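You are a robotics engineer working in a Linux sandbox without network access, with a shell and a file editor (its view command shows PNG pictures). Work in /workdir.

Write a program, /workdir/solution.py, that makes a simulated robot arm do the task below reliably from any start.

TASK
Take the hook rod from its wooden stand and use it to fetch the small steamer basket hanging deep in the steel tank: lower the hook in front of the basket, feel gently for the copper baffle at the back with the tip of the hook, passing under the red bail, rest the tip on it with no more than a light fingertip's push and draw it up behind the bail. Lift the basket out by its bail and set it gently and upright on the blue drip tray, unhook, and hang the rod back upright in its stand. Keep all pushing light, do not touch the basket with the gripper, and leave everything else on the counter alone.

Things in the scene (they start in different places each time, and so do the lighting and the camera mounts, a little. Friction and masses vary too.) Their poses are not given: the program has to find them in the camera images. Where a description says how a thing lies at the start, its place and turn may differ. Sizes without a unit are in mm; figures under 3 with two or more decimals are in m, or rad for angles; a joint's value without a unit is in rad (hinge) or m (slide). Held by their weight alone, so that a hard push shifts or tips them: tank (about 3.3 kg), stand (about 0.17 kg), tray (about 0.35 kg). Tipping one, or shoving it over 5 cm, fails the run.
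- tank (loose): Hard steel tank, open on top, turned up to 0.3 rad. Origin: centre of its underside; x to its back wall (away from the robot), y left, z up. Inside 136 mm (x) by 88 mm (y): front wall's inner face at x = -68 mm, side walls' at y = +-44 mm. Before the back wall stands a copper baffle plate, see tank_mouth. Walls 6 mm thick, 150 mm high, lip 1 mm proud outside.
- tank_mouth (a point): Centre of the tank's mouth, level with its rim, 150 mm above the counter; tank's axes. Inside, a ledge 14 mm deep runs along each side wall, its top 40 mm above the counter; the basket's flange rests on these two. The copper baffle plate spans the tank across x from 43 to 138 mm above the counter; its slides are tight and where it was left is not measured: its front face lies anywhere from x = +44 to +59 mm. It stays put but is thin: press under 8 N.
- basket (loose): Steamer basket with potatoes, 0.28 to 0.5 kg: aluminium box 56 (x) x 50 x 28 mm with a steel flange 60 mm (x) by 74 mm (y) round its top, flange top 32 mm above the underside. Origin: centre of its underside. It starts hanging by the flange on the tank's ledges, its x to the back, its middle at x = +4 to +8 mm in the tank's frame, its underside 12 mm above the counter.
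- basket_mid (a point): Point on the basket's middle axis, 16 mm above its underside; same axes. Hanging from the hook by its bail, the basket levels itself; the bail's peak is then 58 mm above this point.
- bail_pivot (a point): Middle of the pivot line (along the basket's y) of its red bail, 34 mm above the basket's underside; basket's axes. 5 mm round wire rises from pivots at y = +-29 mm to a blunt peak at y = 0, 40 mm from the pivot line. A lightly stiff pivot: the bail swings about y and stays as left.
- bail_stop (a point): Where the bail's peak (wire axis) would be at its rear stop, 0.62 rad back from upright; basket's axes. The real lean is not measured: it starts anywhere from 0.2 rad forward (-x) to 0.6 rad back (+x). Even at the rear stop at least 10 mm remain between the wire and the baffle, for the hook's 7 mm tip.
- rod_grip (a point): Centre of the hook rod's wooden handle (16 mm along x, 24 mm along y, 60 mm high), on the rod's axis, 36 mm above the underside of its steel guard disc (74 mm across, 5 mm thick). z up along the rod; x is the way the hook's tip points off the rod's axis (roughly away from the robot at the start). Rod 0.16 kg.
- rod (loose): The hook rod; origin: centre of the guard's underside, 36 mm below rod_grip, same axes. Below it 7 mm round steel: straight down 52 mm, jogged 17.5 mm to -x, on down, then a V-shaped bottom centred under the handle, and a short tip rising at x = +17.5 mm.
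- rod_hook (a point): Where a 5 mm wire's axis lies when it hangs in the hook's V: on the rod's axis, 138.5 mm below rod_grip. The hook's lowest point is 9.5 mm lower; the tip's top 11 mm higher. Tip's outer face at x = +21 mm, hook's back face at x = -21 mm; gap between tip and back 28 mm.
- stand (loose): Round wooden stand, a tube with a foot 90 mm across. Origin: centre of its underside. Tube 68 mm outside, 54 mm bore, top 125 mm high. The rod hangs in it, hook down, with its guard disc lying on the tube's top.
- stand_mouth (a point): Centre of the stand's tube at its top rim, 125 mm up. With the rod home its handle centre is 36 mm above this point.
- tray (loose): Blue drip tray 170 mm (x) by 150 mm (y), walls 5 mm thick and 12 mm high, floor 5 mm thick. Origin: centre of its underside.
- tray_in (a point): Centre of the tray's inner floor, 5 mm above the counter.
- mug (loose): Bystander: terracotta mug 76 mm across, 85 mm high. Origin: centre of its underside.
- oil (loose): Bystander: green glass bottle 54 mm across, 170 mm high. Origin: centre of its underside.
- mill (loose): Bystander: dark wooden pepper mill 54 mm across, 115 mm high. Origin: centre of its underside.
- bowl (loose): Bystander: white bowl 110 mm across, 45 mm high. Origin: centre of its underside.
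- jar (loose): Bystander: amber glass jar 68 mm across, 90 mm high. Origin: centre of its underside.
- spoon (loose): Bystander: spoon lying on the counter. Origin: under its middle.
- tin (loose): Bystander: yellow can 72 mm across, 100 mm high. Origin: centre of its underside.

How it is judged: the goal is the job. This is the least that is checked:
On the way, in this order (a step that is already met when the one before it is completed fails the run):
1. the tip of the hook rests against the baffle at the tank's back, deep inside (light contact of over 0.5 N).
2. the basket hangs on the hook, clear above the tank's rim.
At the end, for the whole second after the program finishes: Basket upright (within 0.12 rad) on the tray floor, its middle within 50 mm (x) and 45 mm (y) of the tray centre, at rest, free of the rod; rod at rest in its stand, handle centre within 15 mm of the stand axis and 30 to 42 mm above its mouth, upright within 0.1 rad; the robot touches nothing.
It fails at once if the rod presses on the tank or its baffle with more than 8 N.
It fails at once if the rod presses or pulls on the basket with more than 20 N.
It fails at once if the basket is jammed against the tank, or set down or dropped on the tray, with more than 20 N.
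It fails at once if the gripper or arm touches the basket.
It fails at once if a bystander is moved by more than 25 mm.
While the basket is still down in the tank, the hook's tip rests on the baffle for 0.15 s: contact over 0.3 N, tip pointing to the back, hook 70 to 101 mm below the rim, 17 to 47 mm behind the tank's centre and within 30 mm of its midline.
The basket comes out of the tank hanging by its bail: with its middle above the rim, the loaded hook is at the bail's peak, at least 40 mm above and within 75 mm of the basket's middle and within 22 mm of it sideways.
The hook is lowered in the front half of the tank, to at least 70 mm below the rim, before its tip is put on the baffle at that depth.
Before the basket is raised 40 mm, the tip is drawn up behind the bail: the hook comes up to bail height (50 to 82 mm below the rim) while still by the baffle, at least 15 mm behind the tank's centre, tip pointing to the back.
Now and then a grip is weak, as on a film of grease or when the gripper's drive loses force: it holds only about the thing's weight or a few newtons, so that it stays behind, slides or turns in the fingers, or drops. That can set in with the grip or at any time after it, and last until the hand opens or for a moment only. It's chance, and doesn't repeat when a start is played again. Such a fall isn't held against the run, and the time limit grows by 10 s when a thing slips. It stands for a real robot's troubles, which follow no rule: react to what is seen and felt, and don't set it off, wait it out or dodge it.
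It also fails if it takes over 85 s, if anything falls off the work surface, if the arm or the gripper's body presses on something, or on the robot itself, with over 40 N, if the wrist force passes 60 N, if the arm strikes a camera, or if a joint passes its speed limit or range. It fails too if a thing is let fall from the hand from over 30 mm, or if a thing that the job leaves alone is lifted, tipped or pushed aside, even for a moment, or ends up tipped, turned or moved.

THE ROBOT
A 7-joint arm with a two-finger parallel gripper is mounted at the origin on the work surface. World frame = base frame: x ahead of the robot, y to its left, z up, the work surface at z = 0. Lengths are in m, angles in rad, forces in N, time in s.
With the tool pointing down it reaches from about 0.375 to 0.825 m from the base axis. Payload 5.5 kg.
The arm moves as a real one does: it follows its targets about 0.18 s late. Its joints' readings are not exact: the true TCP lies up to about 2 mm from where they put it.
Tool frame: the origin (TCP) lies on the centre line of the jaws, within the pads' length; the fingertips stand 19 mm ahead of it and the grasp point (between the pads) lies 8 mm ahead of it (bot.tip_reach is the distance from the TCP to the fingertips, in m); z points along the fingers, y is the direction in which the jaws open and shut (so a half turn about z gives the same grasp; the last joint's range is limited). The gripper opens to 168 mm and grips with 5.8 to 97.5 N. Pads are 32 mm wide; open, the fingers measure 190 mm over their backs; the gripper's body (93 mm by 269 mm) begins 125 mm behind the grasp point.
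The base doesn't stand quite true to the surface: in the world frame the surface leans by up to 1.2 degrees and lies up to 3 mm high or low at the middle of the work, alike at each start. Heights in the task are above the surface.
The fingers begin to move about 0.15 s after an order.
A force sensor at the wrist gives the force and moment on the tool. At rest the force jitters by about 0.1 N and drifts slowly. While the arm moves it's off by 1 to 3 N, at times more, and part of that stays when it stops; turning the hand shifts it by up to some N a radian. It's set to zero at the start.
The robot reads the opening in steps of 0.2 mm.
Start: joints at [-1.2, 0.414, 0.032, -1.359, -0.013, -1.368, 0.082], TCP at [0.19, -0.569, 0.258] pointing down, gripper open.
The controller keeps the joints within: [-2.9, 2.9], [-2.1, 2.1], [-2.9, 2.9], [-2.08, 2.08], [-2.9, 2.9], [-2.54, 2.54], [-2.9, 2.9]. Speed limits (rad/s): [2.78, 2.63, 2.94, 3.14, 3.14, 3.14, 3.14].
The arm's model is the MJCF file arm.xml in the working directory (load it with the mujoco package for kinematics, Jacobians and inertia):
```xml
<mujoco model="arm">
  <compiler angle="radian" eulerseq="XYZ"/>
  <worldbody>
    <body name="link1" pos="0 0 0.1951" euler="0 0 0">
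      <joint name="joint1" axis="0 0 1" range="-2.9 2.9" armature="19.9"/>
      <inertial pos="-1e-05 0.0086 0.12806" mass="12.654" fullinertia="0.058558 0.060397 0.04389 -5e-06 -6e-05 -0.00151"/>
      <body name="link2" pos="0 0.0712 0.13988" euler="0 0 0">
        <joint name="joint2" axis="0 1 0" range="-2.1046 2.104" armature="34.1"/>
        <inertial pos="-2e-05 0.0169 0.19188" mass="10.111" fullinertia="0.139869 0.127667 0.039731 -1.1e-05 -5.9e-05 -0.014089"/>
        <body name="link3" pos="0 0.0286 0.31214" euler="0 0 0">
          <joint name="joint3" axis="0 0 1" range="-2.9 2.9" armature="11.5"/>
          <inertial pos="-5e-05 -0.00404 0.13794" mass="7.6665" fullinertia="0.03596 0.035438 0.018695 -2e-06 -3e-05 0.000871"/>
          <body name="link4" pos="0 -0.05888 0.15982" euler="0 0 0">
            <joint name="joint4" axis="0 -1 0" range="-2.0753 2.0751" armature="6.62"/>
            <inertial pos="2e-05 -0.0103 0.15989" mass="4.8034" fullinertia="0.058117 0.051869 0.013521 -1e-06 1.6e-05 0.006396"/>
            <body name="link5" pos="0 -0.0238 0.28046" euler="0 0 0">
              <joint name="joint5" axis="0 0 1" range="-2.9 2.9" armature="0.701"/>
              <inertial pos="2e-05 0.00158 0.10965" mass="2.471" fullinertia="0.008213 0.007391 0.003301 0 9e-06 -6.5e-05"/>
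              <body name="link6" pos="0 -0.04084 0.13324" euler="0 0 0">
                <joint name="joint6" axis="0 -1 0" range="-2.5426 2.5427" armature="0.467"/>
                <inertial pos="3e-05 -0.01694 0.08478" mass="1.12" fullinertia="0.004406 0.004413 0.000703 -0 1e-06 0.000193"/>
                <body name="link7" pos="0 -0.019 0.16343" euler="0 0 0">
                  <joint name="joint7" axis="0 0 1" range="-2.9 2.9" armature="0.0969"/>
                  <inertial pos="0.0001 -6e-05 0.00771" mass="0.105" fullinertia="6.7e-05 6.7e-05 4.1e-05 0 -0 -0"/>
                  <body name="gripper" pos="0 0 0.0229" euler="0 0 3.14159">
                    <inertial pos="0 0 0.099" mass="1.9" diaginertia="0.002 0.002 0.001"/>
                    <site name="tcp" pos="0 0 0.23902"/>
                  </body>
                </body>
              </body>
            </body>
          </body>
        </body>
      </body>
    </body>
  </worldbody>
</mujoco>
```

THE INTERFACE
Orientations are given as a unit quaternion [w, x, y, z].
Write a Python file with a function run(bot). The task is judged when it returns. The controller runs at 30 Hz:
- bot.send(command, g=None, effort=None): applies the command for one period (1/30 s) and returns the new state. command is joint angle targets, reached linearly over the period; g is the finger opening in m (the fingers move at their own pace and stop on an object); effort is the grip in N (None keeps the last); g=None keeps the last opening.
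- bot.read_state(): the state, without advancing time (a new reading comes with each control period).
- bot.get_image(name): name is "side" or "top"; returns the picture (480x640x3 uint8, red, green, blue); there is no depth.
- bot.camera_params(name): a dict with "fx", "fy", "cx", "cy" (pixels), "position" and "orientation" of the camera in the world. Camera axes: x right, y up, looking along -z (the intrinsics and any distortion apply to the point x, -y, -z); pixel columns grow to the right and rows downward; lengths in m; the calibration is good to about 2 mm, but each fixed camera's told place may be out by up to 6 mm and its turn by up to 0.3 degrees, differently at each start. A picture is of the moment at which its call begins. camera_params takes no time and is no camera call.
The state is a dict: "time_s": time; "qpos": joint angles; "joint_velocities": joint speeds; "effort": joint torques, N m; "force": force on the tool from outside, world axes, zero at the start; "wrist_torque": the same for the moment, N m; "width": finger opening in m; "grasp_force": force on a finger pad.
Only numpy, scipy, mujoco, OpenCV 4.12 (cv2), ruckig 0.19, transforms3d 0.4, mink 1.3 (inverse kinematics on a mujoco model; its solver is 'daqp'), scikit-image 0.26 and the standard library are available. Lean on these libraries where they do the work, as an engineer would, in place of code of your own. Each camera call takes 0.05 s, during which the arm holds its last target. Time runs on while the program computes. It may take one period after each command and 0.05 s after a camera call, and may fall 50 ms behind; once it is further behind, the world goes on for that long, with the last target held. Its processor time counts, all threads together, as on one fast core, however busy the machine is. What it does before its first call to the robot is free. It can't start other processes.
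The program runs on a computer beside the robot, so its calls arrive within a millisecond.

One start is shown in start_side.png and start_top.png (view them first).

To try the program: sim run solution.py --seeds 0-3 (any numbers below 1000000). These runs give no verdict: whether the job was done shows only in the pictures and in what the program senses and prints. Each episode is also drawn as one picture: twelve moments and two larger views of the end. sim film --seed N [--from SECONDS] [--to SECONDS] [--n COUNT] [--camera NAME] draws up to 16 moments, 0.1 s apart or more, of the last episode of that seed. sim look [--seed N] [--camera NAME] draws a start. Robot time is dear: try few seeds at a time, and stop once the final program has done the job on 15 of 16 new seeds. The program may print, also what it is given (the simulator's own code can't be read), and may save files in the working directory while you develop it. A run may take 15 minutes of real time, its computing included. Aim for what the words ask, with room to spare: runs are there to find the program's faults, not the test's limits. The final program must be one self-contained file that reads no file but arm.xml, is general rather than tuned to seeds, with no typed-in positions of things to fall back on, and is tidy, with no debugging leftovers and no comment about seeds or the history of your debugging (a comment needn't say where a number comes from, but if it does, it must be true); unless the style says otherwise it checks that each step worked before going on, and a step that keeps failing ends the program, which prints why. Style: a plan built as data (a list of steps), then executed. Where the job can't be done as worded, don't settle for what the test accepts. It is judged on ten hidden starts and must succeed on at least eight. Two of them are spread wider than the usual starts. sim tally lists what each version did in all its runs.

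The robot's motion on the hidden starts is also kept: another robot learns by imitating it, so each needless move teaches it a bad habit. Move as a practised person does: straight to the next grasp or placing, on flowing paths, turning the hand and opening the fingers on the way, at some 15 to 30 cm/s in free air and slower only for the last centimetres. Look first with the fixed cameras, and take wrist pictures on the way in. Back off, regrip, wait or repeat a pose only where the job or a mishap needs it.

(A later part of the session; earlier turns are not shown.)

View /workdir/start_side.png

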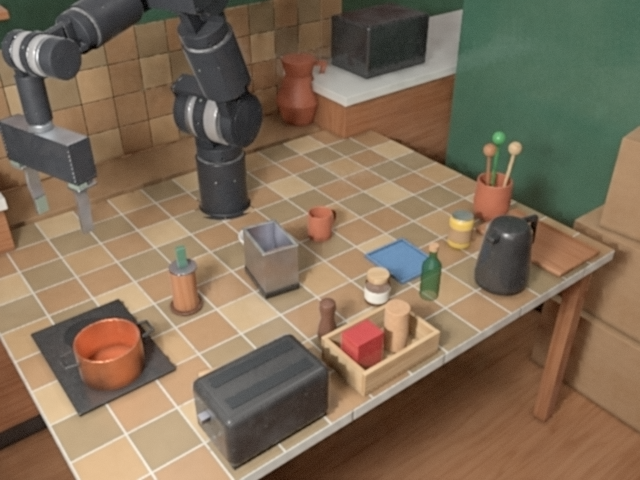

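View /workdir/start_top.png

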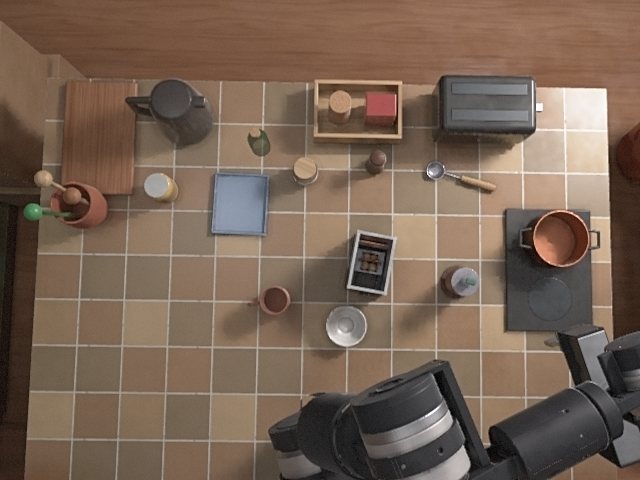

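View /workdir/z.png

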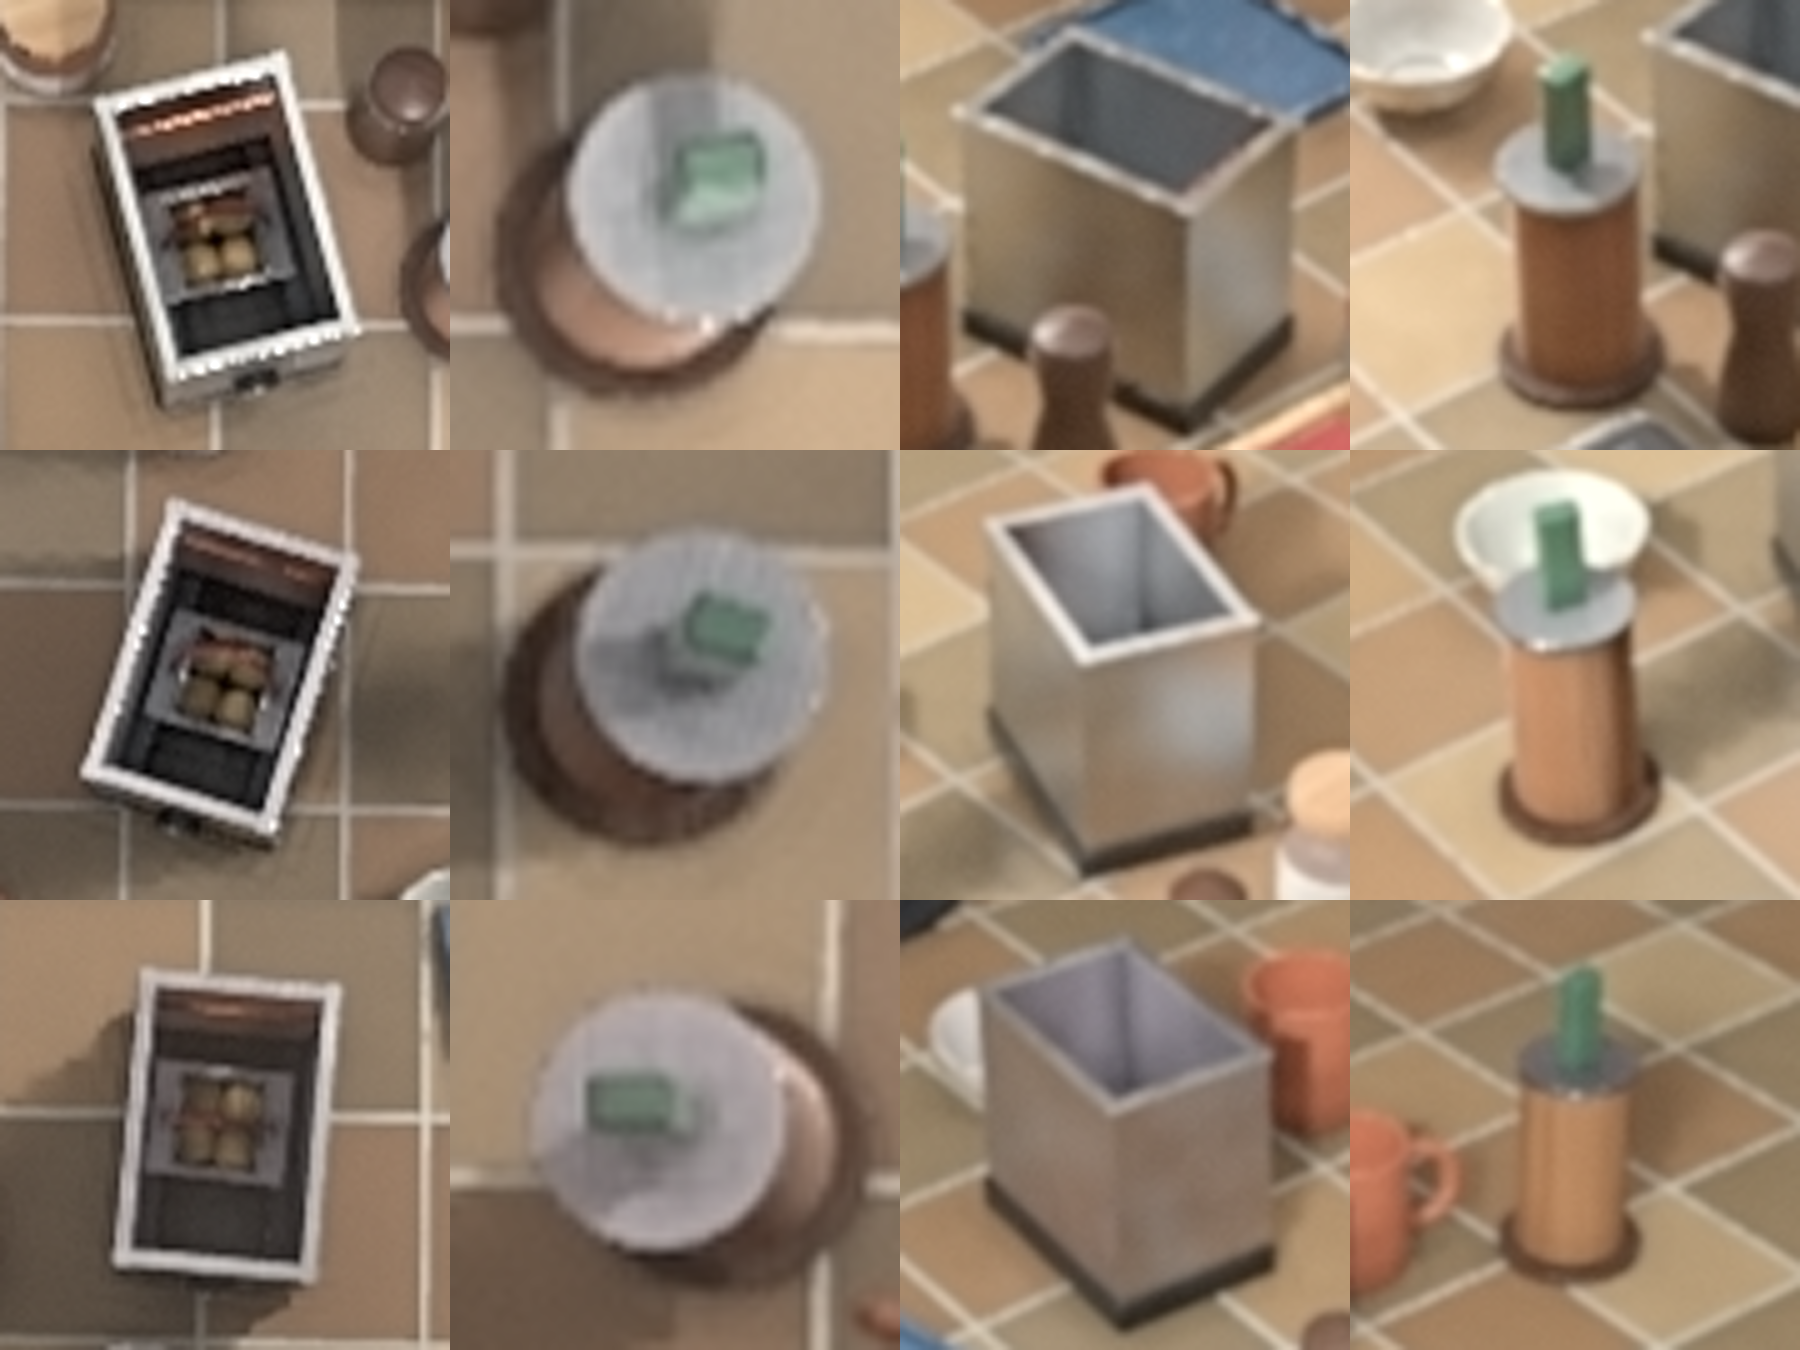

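```bash
cd /workdir; cat > k.py <<'E'
import mujoco, numpy as np, mink, time
m=mujoco.MjModel.from_xml_path('arm.xml'); d=mujoco.MjData(m)
d.qpos[:]=[-1.2, 0.414, 0.032, -1.359, -0.013, -1.368, 0.082]; mujoco.mj_forward(m,d)
print(d.site_xpos, d.site_xmat.reshape(3,3).round(3))
import pickle,glob,cv2
from scipy.spatial.transform import Rotation as Ro
D=[pickle.load(open(f,'rb')) for f in sorted(glob.glob('caps/*.pkl'))]
def rect(d,n,z=0):
    p=d[n+'_p'];R=Ro.from_quat(p['orientation'],scalar_first=True).as_matrix()
    X,Y=np.meshgrid(np.arange(1.1,0.0,-.0015),np.arange(.7,-.7,-.0015),indexing='ij')
    P=(np.stack([X,Y,X*0+z],-1)-p['position'])@R
    u=p['cx']+p['fx']*P[...,0]/-P[...,2];v=p['cy']+p['fy']*-P[...,1]/-P[...,2]
    return cv2.remap(d[n][0],u.astype('f4'),v.astype('f4'),cv2.INTER_CUBIC)
im=np.vstack([np.hstack([rect(D[i],'top'),rect(D[i],'side')]) for i in (0,3)])
for i in range(0,im.shape[0],734):
  for x in range(11): cv2.line(im,(0,i+int(x*66.67)),(2000,i+int(x*66.67)),(0,255,255),1)
cv2.imwrite('z.png',im[...,::-1])
E
python k.py
```

View /workdir/z.png

```text
[[ 0.18964826 -0.56959754  0.25764678]] [[ 0.315 -0.949  0.   ]
 [-0.949 -0.315 -0.001]
 [ 0.001 -0.    -1.   ]]
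```

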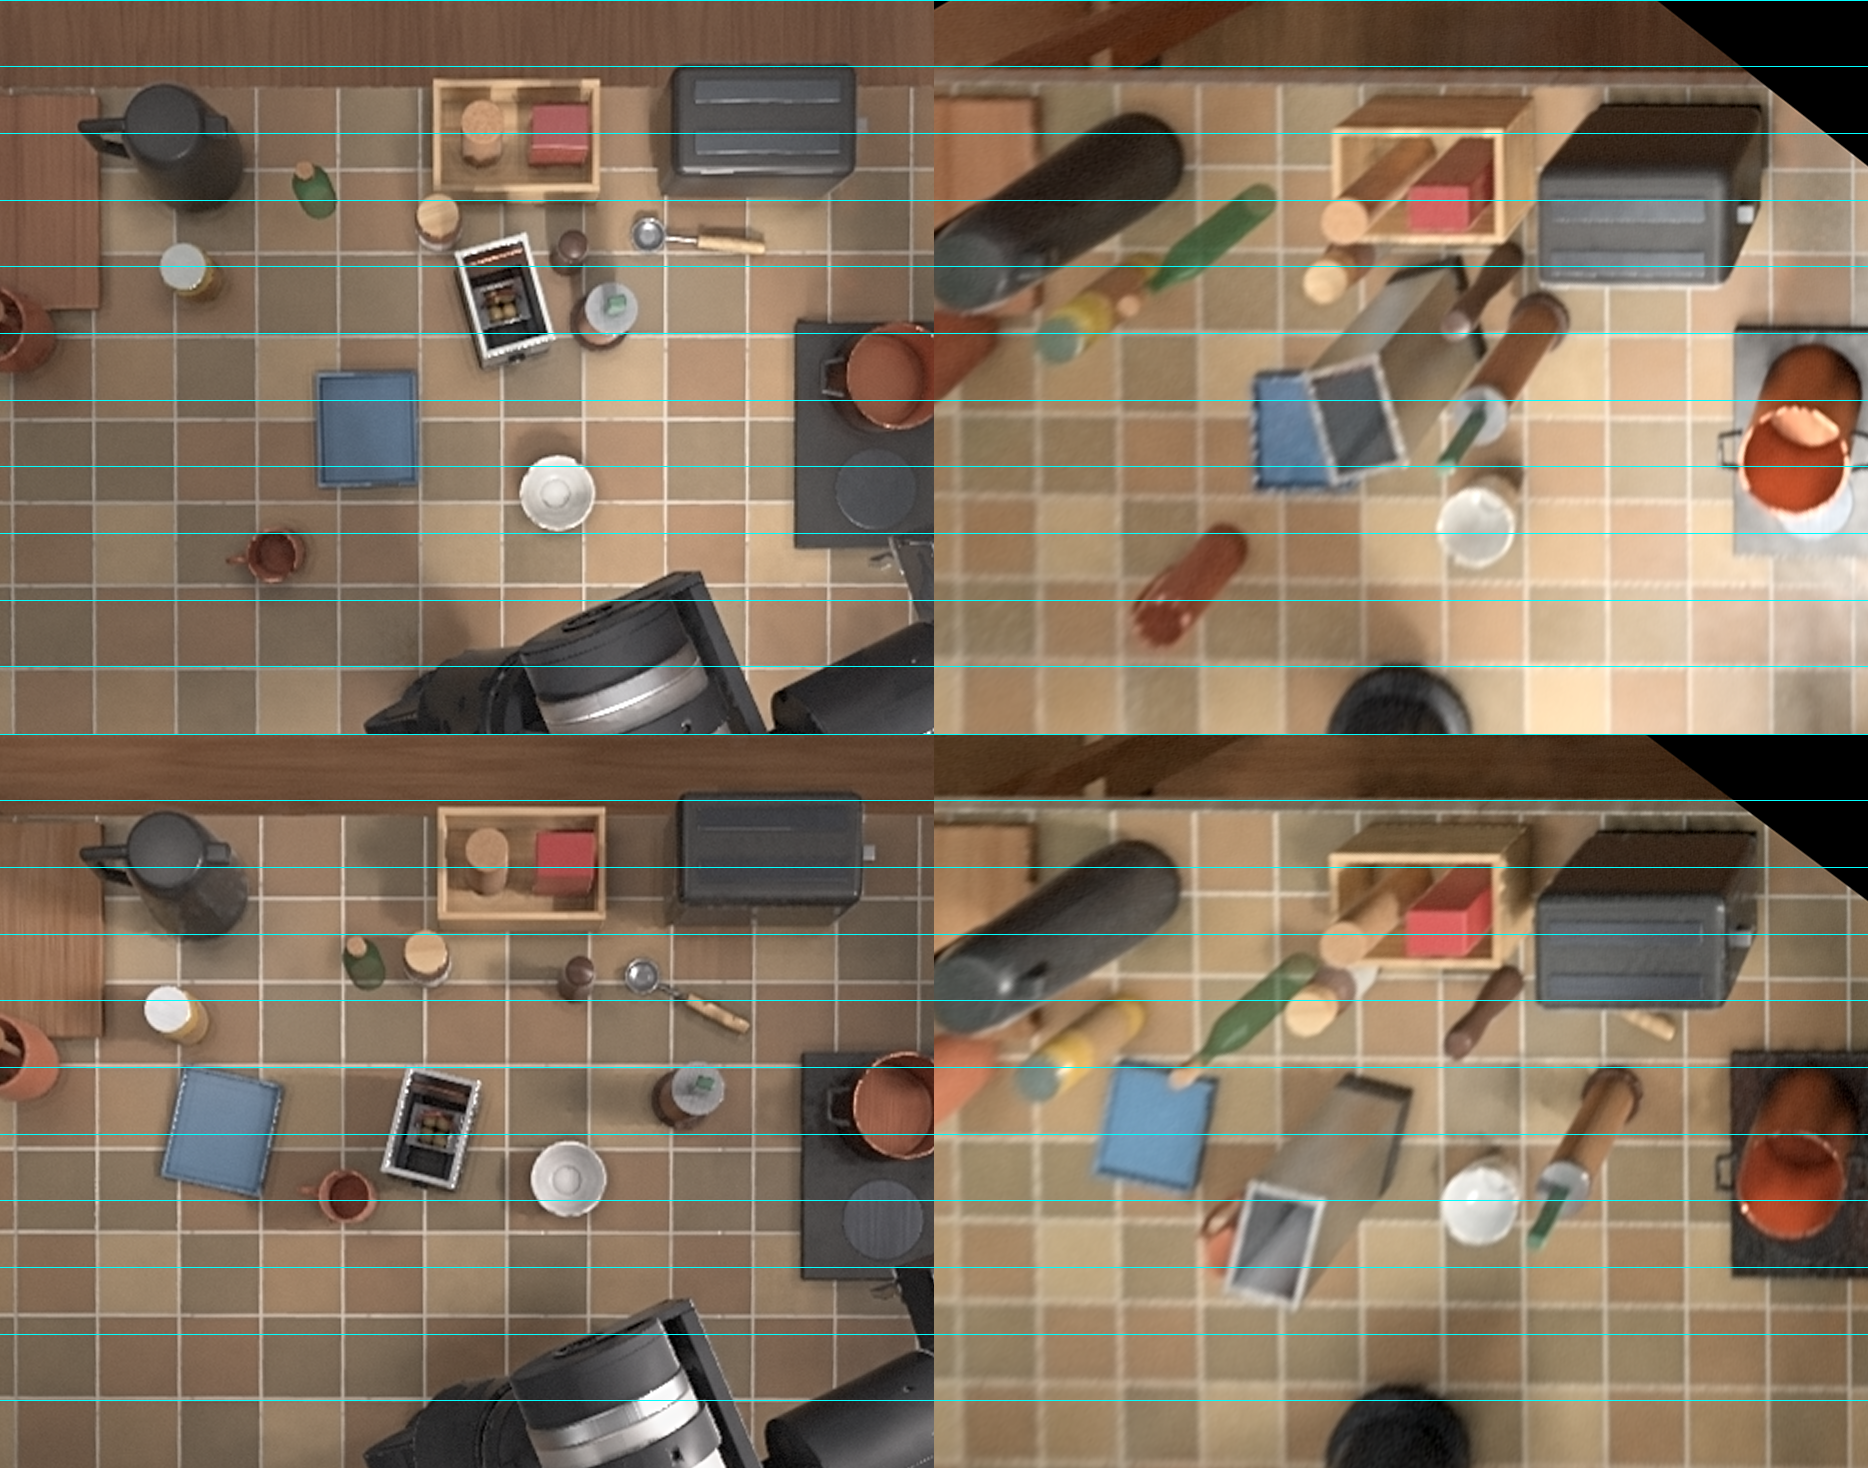

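```bash
cd /workdir; python -c "
import pickle,glob
for f in sorted(glob.glob('caps/*.pkl'))[:2]: print(pickle.load(open(f,'rb'))['top_p']['position'])"
cat > probe.py <<'E'
import numpy as np, pickle, mujoco, mink, time
from scipy.spatial.transform import Rotation as Ro
def run(bot):
    m=mujoco.MjModel.from_xml_path('arm.xml'); d=mujoco.MjData(m)
    cfg=mink.Configuration(m); s=bot.read_state(); cfg.update(s['qpos'])
    ft=mink.FrameTask('tcp','site',1.,.5); pt=mink.PostureTask(m,cost=np.array([0,0,.01,0,.01,0,0])); pt.set_target(np.zeros(7))
    def fk(q):
        d.qpos[:]=q; mujoco.mj_kinematics(m,d); return d.site_xpos[0].copy(), d.site_xmat[0].reshape(3,3).copy()
    p,R=fk(s['qpos']); cur=np.r_[p,np.arctan2(R[1,0],R[0,0])]
    log=[];pics=[]
    def send(x,g=None):
        nonlocal cur
        cur=np.array(x); R=Ro.from_euler('z',x[3]).as_matrix()@np.diag([1.,-1,-1])
        ft.set_target(mink.SE3.from_rotation_and_translation(mink.SO3.from_matrix(R),cur[:3]))
        for _ in range(3): cfg.integrate_inplace(mink.solve_ik(cfg,[ft,pt],1.,'daqp',1e-6),1.)
        s=bot.send(cfg.q,g=g); s['cmd']=cur.copy(); s['p']=fk(s['qpos'])[0]; s['qc']=cfg.q.copy(); log.append(s); return s
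    def go(x,g=None,v=.25):
        a=cur.copy(); x=np.array(x,float); n=int(30*max(.6,1.5*np.linalg.norm(x[:3]-a[:3])/v,abs(x[3]-a[3])))
        for i in range(1,n+1):
            t=i/n; send(a+(x-a)*t**3*(10-15*t+6*t*t),g)
    def wait(n):
        for _ in range(n): s=send(cur)
        return s
    def pic():
        s=bot.read_state(); pics.append((s,bot.get_image('top'),bot.get_image('side')))
    pic()
    go([.42,-.3,.3,0],g=0.06); wait(12); pic()
    for x,y in [(.42,-.3),(.66,-.37),(.42,.05),(.5,.36),(.68,.3)]:
        go([x,y,.3,0],g=0.06); wait(12); pic()
        go([x,y,.045,0],g=0.0); wait(10); f0=wait(3)['force']
        for i in range(200):
            s=send(cur-[0,0,.008/30,0])
            if i==20: f0=s['force']
            if i>20 and s['force'][2]-f0[2]>4: break
        print(x,y,'touch',s['p'],s['p'][2]-.019,s['force']-f0,s['time_s'])
        send(np.r_[cur[:2],s['p'][2],0]); wait(12); pic()
        go([x,y,.3,0])
    for x in [(.65,0,.3,.3),(.6,-.2,.25,-.3)]:
        go(x,g=.03); wait(12); pic()
    pickle.dump((log,pics,{n:bot.camera_params(n) for n in('top','side')}),open('probe.pkl','wb'))
E
sim run probe.py --seeds 0
```

```text
[0.34166436 0.01350078 1.71863147]
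[ 0.34215919 -0.00705942  1.73687961]
seed 0: ran (54.48 s, 0.05 s of it while the program computed)
  peaks (forces smoothed over 0.04 s; joint_speed as a share of its limit): {'wrist_N': 52.99, 'joint_speed': 0.36}
  printed:
    0.42 -0.3 touch [ 0.41996621 -0.30003535  0.0184656 ] -0.0005343951239302307 [-1.07312546  2.58223104 18.10487081] 9.2667
    0.66 -0.37 touch [ 0.66008253 -0.36986128  0.02082201] 0.0018220076929644675 [-1.50642069  1.14568093  8.38668698] 18.6
    0.42 0.05 touch [0.42025758 0.0500384  0.01633752] -0.0026624828954606265 [0.17056236 1.02597652 8.15695136] 29.9
    0.5 0.36 touch [0.50006338 0.35992758 0.02678685] 0.007786854879051636 [-1.92686324 -0.1516787  14.82728103] 38.9333
    0.68 0.3 touch [0.68005863 0.29989941 0.02833306] 0.009333056016249664 [-0.64146767  0.56255615  7.5896039 ] 46.9333
seed 0 drawn, picture: /workdir/pics/film_15_0.png
1 run
```

```bash
cd /workdir; cat > a.py <<'E'
import pickle,numpy as np,cv2
log,pics,cp=pickle.load(open('probe.pkl','rb'))
try:
    import matplotlib; print('mpl')
except Exception as e: print(e)
t=np.array([s['time_s'] for s in log]);F=np.array([s['force'] for s in log]);M=np.array([s['wrist_torque'] for s in log]);P=np.array([s['p'] for s in log]);C=np.array([s['cmd'] for s in log])
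np.set_printoptions(precision=2,suppress=True,linewidth=150)
for i in np.where((t>8.9)&(t<9.9))[0]: print(round(t[i],2),C[i,:3]*1e3,P[i]*1e3,F[i],M[i])
from plot import plot
plot('z.png',t,[F,M,C[:,:3],(P-C[:,:3])*1e3,np.array([[s['width']] for s in log])],['F','M','cmd','err','w'],lims=[(-4,4),(-1,1),None,None,None])
cv2.imwrite('z2.png',np.vstack([np.hstack([pics[i][k] for i in (2,4,12)]) for k in (1,2)])[...,::-1])
E
cat > plot.py <<'E'
import cv2,numpy as np
def plot(fn,t,Ys,names,lims=None,W=1700,H=220):
    ims=[]
    for k,(Y,n) in enumerate(zip(Ys,names)):
        Y=np.asarray(Y,float).reshape(len(t),-1)
        lo,hi=(lims[k] if lims and lims[k] else (Y.min(),Y.max()+1e-9))
        im=np.full((H,W,3),255,np.uint8)
        X=lambda a:(60+(a-t[0])/(t[-1]-t[0])*(W-70)); V=lambda y:H-15-(np.clip(y,lo,hi)-lo)/(hi-lo)*(H-25)
        for y in np.linspace(lo,hi,9):
            cv2.line(im,(60,int(V(y))),(W,int(V(y))),(225,)*3); cv2.putText(im,'%.3g'%y,(0,int(V(y))+4),0,.4,(0,0,0))
        for a in np.arange(np.ceil(t[0]),t[-1],1 if t[-1]-t[0]<45 else 2):
            cv2.line(im,(int(X(a)),0),(int(X(a)),H),(225,)*3); cv2.putText(im,'%d'%a,(int(X(a)),H-2),0,.4,(0,0,0))
        for j in range(Y.shape[1]):
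            cv2.polylines(im,[np.c_[X(t),V(Y[:,j])].astype(np.int32)],False,[(0,0,220),(0,160,0),(220,0,0),(0,0,0)][j%4],1,cv2.LINE_AA)
        cv2.putText(im,n,(70,20),0,.6,(0,0,0)); ims.append(im)
    cv2.imwrite(fn,np.vstack(ims))
E
python a.py
```

View /workdir/z.png

View /workdir/z2.png

View /workdir/pics/film_15_0.png

```text
No module named 'matplotlib'
8.93 [ 420.   -300.     19.67] [ 419.97 -300.03   21.07] [-1.56 -0.33  0.25] [-0.01  0.03  0.  ]
8.97 [ 420.  -300.    19.4] [ 419.97 -300.02   20.8 ] [-1.33 -0.84  0.47] [-0.01  0.04  0.01]
9.0 [ 420.   -300.     19.13] [ 419.97 -300.02   20.53] [-1.15 -0.71  0.36] [-0.01  0.04  0.02]
9.03 [ 420.   -300.     18.87] [ 419.97 -300.03   20.26] [-1.16 -0.78  0.68] [-0.02  0.04  0.01]
9.07 [ 420.  -300.    18.6] [ 419.97 -300.03   20.  ] [-1.42 -0.72  0.12] [-0.02  0.04  0.02]
9.1 [ 420.   -300.     18.33] [ 419.97 -300.03   19.73] [-1.39 -0.54  0.07] [-0.01  0.03  0.01]
9.13 [ 420.   -300.     18.07] [ 419.96 -300.02   19.46] [-1.04 -0.6   0.29] [-0.02  0.04  0.01]
9.17 [ 420.  -300.    17.8] [ 419.98 -300.02   19.2 ] [-0.97 -0.48  0.09] [-0.01  0.02  0.01]
9.2 [ 420.   -300.     17.53] [ 419.97 -300.02   18.93] [-1.   -0.72  0.02] [-0.01  0.03  0.01]
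9.23 [ 420.   -300.     17.27] [ 419.97 -300.03   18.67] [-1.2  -0.38  0.01] [-0.01  0.04  0.01]
9.27 [ 420. -300.   17.] [ 419.97 -300.04   18.47] [-2.35  2.14 18.28] [0.59 0.24 0.03]
9.3 [ 420.   -300.     18.47] [ 419.96 -300.04   18.41] [-3.02  4.18 36.9 ] [1.14 0.24 0.04]
9.33 [ 420.   -300.     18.47] [ 419.96 -300.03   18.41] [-3.03  4.37 37.78] [1.13 0.23 0.03]
9.37 [ 420.   -300.     18.47] [ 419.96 -300.03   18.41] [-2.95  4.28 37.85] [1.14 0.23 0.03]
9.4 [ 420.   -300.     18.47] [ 419.96 -300.03   18.4 ] [-2.95  4.3  37.95] [1.14 0.23 0.04]
9.43 [ 420.   -300.     18.47] [ 419.97 -300.03   18.4 ] [-2.98  4.27 37.94] [1.14 0.22 0.03]
9.47 [ 420.   -300.     18.47] [ 419.96 -300.03   18.41] [-3.02  4.29 38.  ] [1.15 0.23 0.03]
9.5 [ 420.   -300.     18.47] [ 419.96 -300.03   18.41] [-3.13  4.32 37.9 ] [1.14 0.24 0.04]
9.53 [ 420.   -300.     18.47] [ 419.96 -300.03   18.41] [-2.96  4.29 37.85] [1.14 0.23 0.03]
9.57 [ 420.   -300.     18.47] [ 419.97 -300.03   18.41] [-3.03  4.34 38.04] [1.14 0.23 0.03]
9.6 [ 420.   -300.     18.47] [ 419.97 -300.03   18.41] [-3.02  4.32 38.01] [1.14 0.23 0.04]
9.63 [ 420.   -300.     18.47] [ 419.96 -300.03   18.41] [-3.    4.39 37.9 ] [1.15 0.23 0.03]
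9.67 [ 420.   -300.     18.47] [ 419.97 -300.04   18.41] [-3.16  4.28 38.  ] [1.15 0.22 0.03]
9.7 [ 420.   -300.     18.47] [ 419.96 -300.03   18.4 ] [-3.06  4.29 38.04] [1.14 0.23 0.04]
9.83 [ 420.   -300.     18.49] [ 419.97 -300.03   18.41] [-3.09  4.25 38.  ] [1.14 0.22 0.04]
9.87 [ 420.   -300.     18.64] [ 419.97 -300.03   18.41] [-3.08  4.3  37.86] [1.15 0.23 0.03]
```

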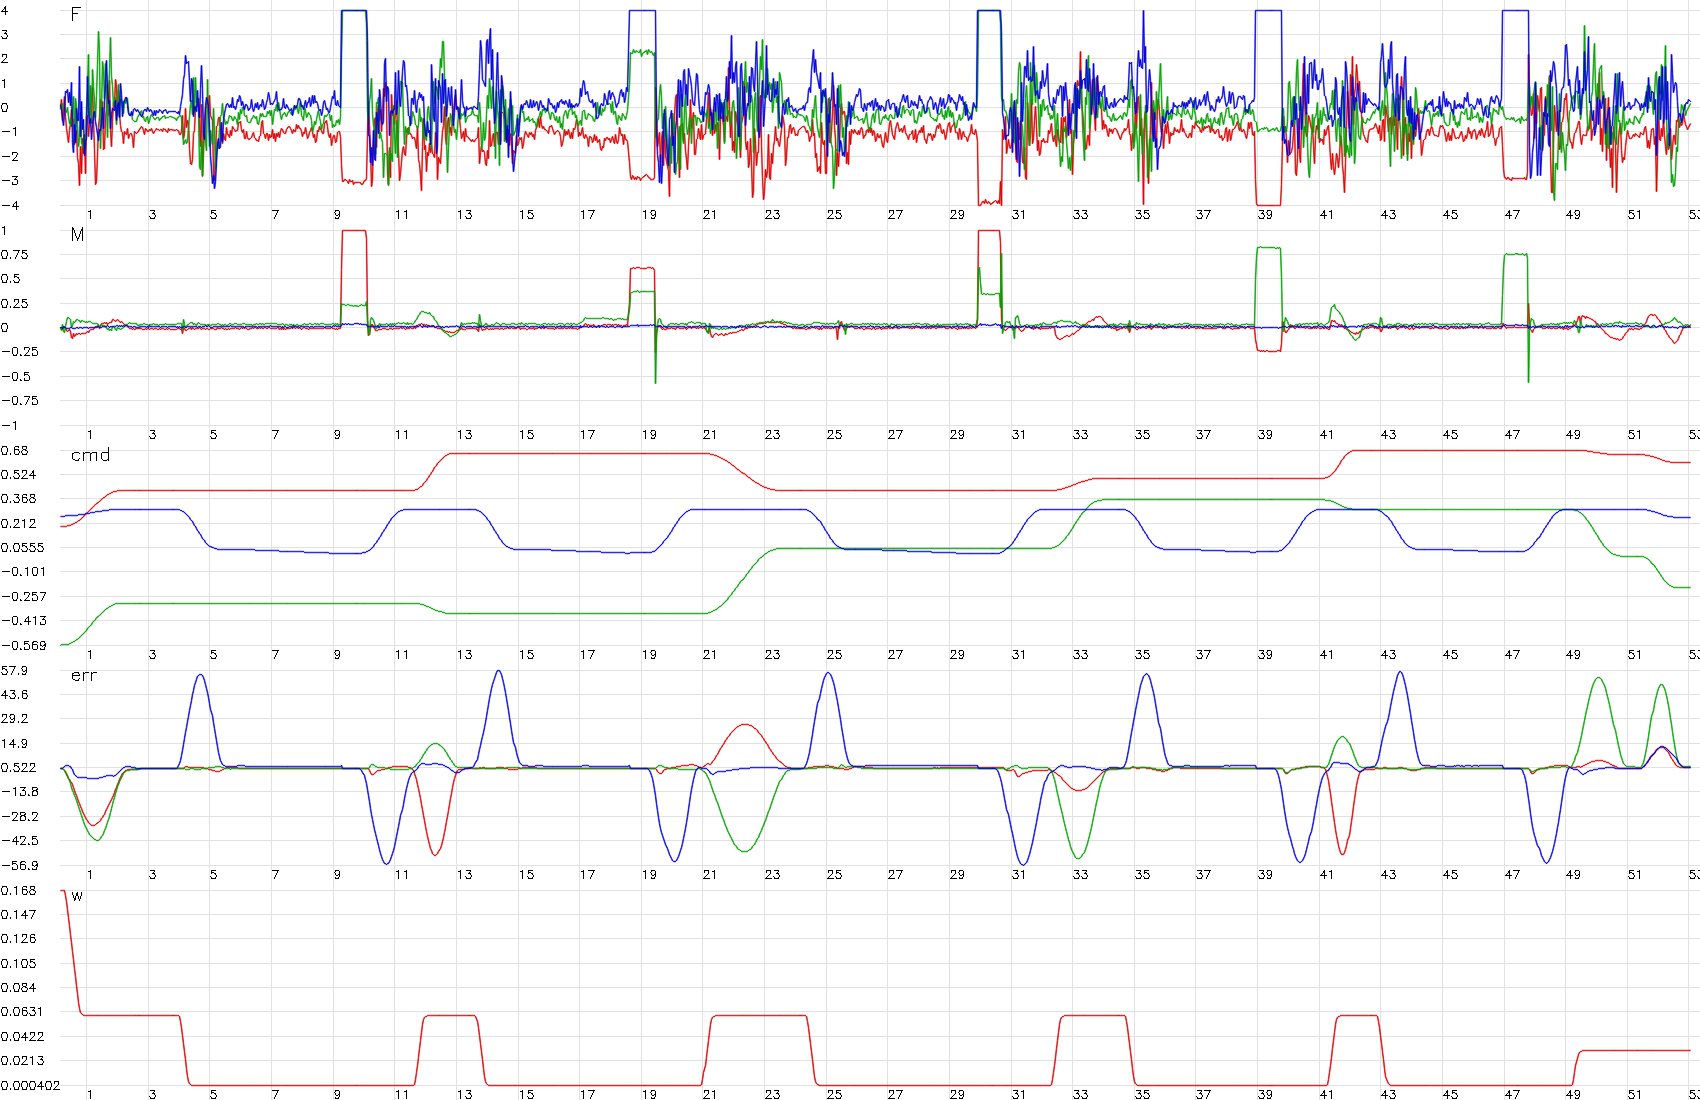

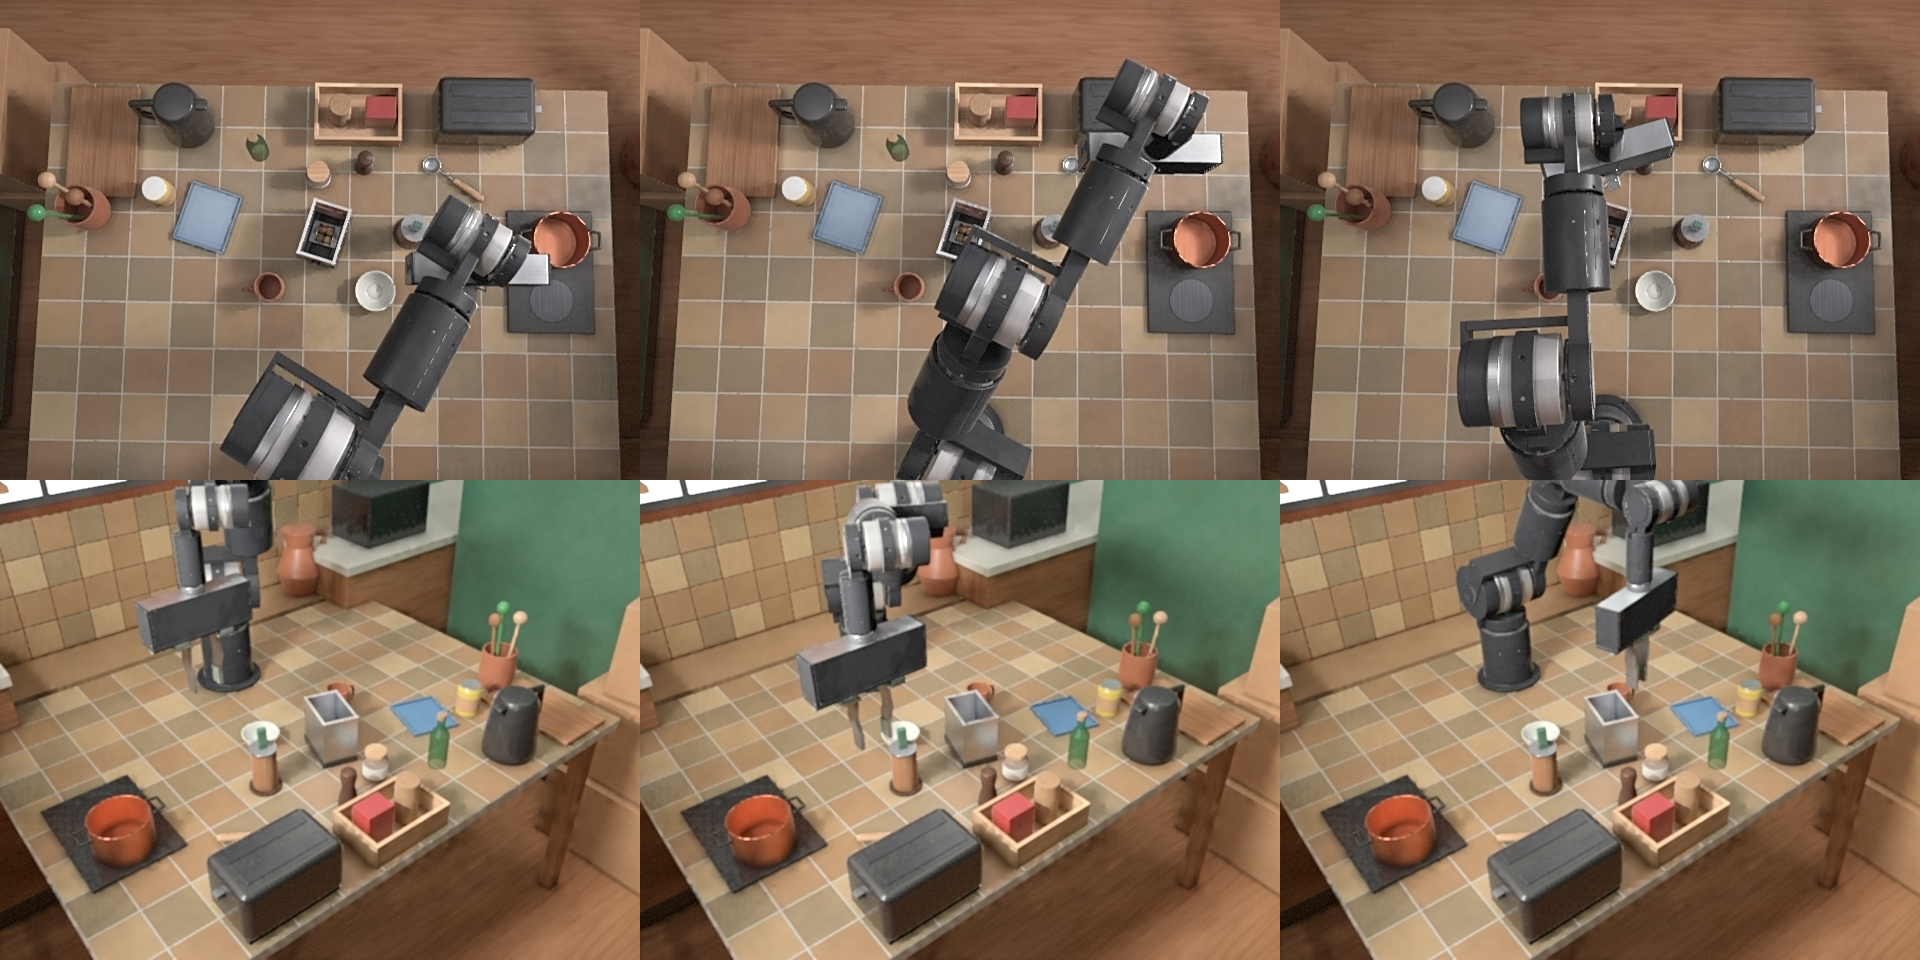

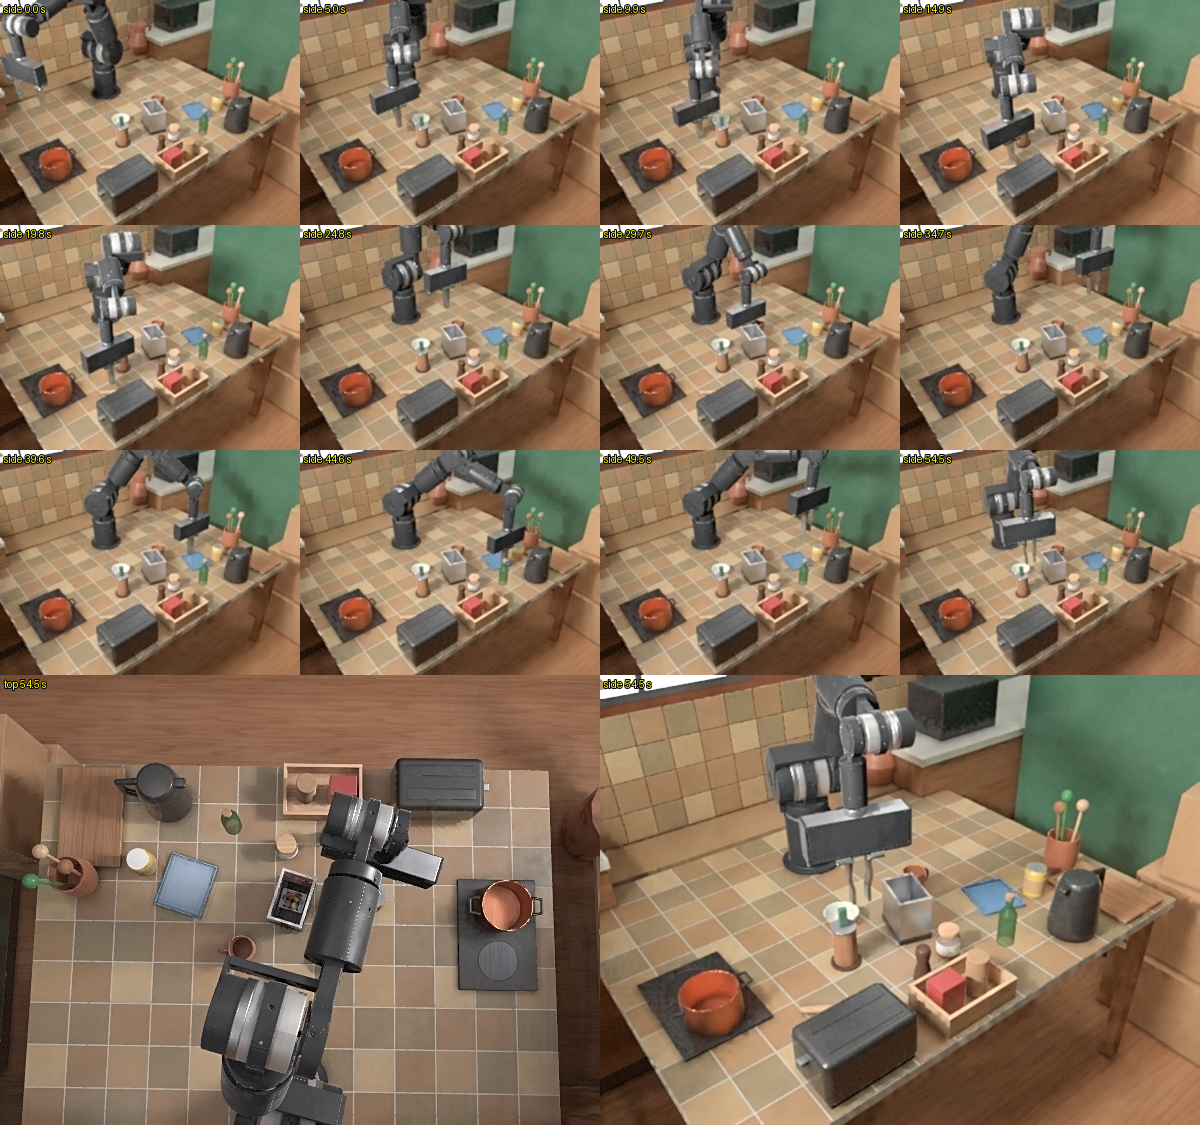

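```bash
cd /workdir; cat > a.py <<'E'
import pickle,numpy as np,cv2,mujoco,itertools
from scipy.spatial.transform import Rotation as Ro
T=np.array([[.42,-.3,-.4],[.66,-.37,1.9],[.42,.05,-2.6],[.5,.36,-4.1],[.68,.3,-2.6]])
A=np.c_[np.ones(5),T[:,:2]];c=np.linalg.lstsq(A,T[:,2])[0];print(c,A@c-T[:,2])
log,pics,cp=pickle.load(open('probe.pkl','rb'))
m=mujoco.MjModel.from_xml_path('arm.xml'); d=mujoco.MjData(m)
def proj(n,P):
    p=cp[n];R=Ro.from_quat(p['orientation'],scalar_first=True).as_matrix();P=(P-p['position'])@R
    return np.stack([p['cx']+p['fx']*P[...,0]/-P[...,2],p['cy']+p['fy']*P[...,1]/P[...,2]],-1)
rows=[]
for k,n in ((1,'top'),(2,'side')):
  r=[]
  for i in (0,4,10,13):
    d.qpos[:]=pics[i][0]['qpos'];mujoco.mj_kinematics(m,d);p=d.site_xpos[0];R=d.site_xmat[0].reshape(3,3)
    V=np.array(list(itertools.product((-.0465,.0465),(-.1345,.1345),(-.117,-.21))))
    uv=proj(n,V@R.T+p);c0=uv.mean(0).astype(int)-[80,65]
    im=cv2.warpAffine(pics[i][k],np.array([[3,0,-3*c0[0]],[0,3,-3*c0[1]]],float),(480,480),flags=cv2.INTER_CUBIC)
    for a in np.r_[uv,proj(n,p[None]+R[:,2]*.019)]: cv2.circle(im,tuple(((a-c0)*3).round().astype(int)),2,(255,0,0),-1)
    r.append(im)
  rows.append(np.hstack(r))
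cv2.imwrite('z.png',np.vstack(rows)[...,::-1])
E
python a.py
```

View /workdir/z.png

```text
[-5.22407882  6.9357386  -6.68463374] [ 0.09432152 -0.07317686 -0.04530029 -0.06267767  0.08683331]
```

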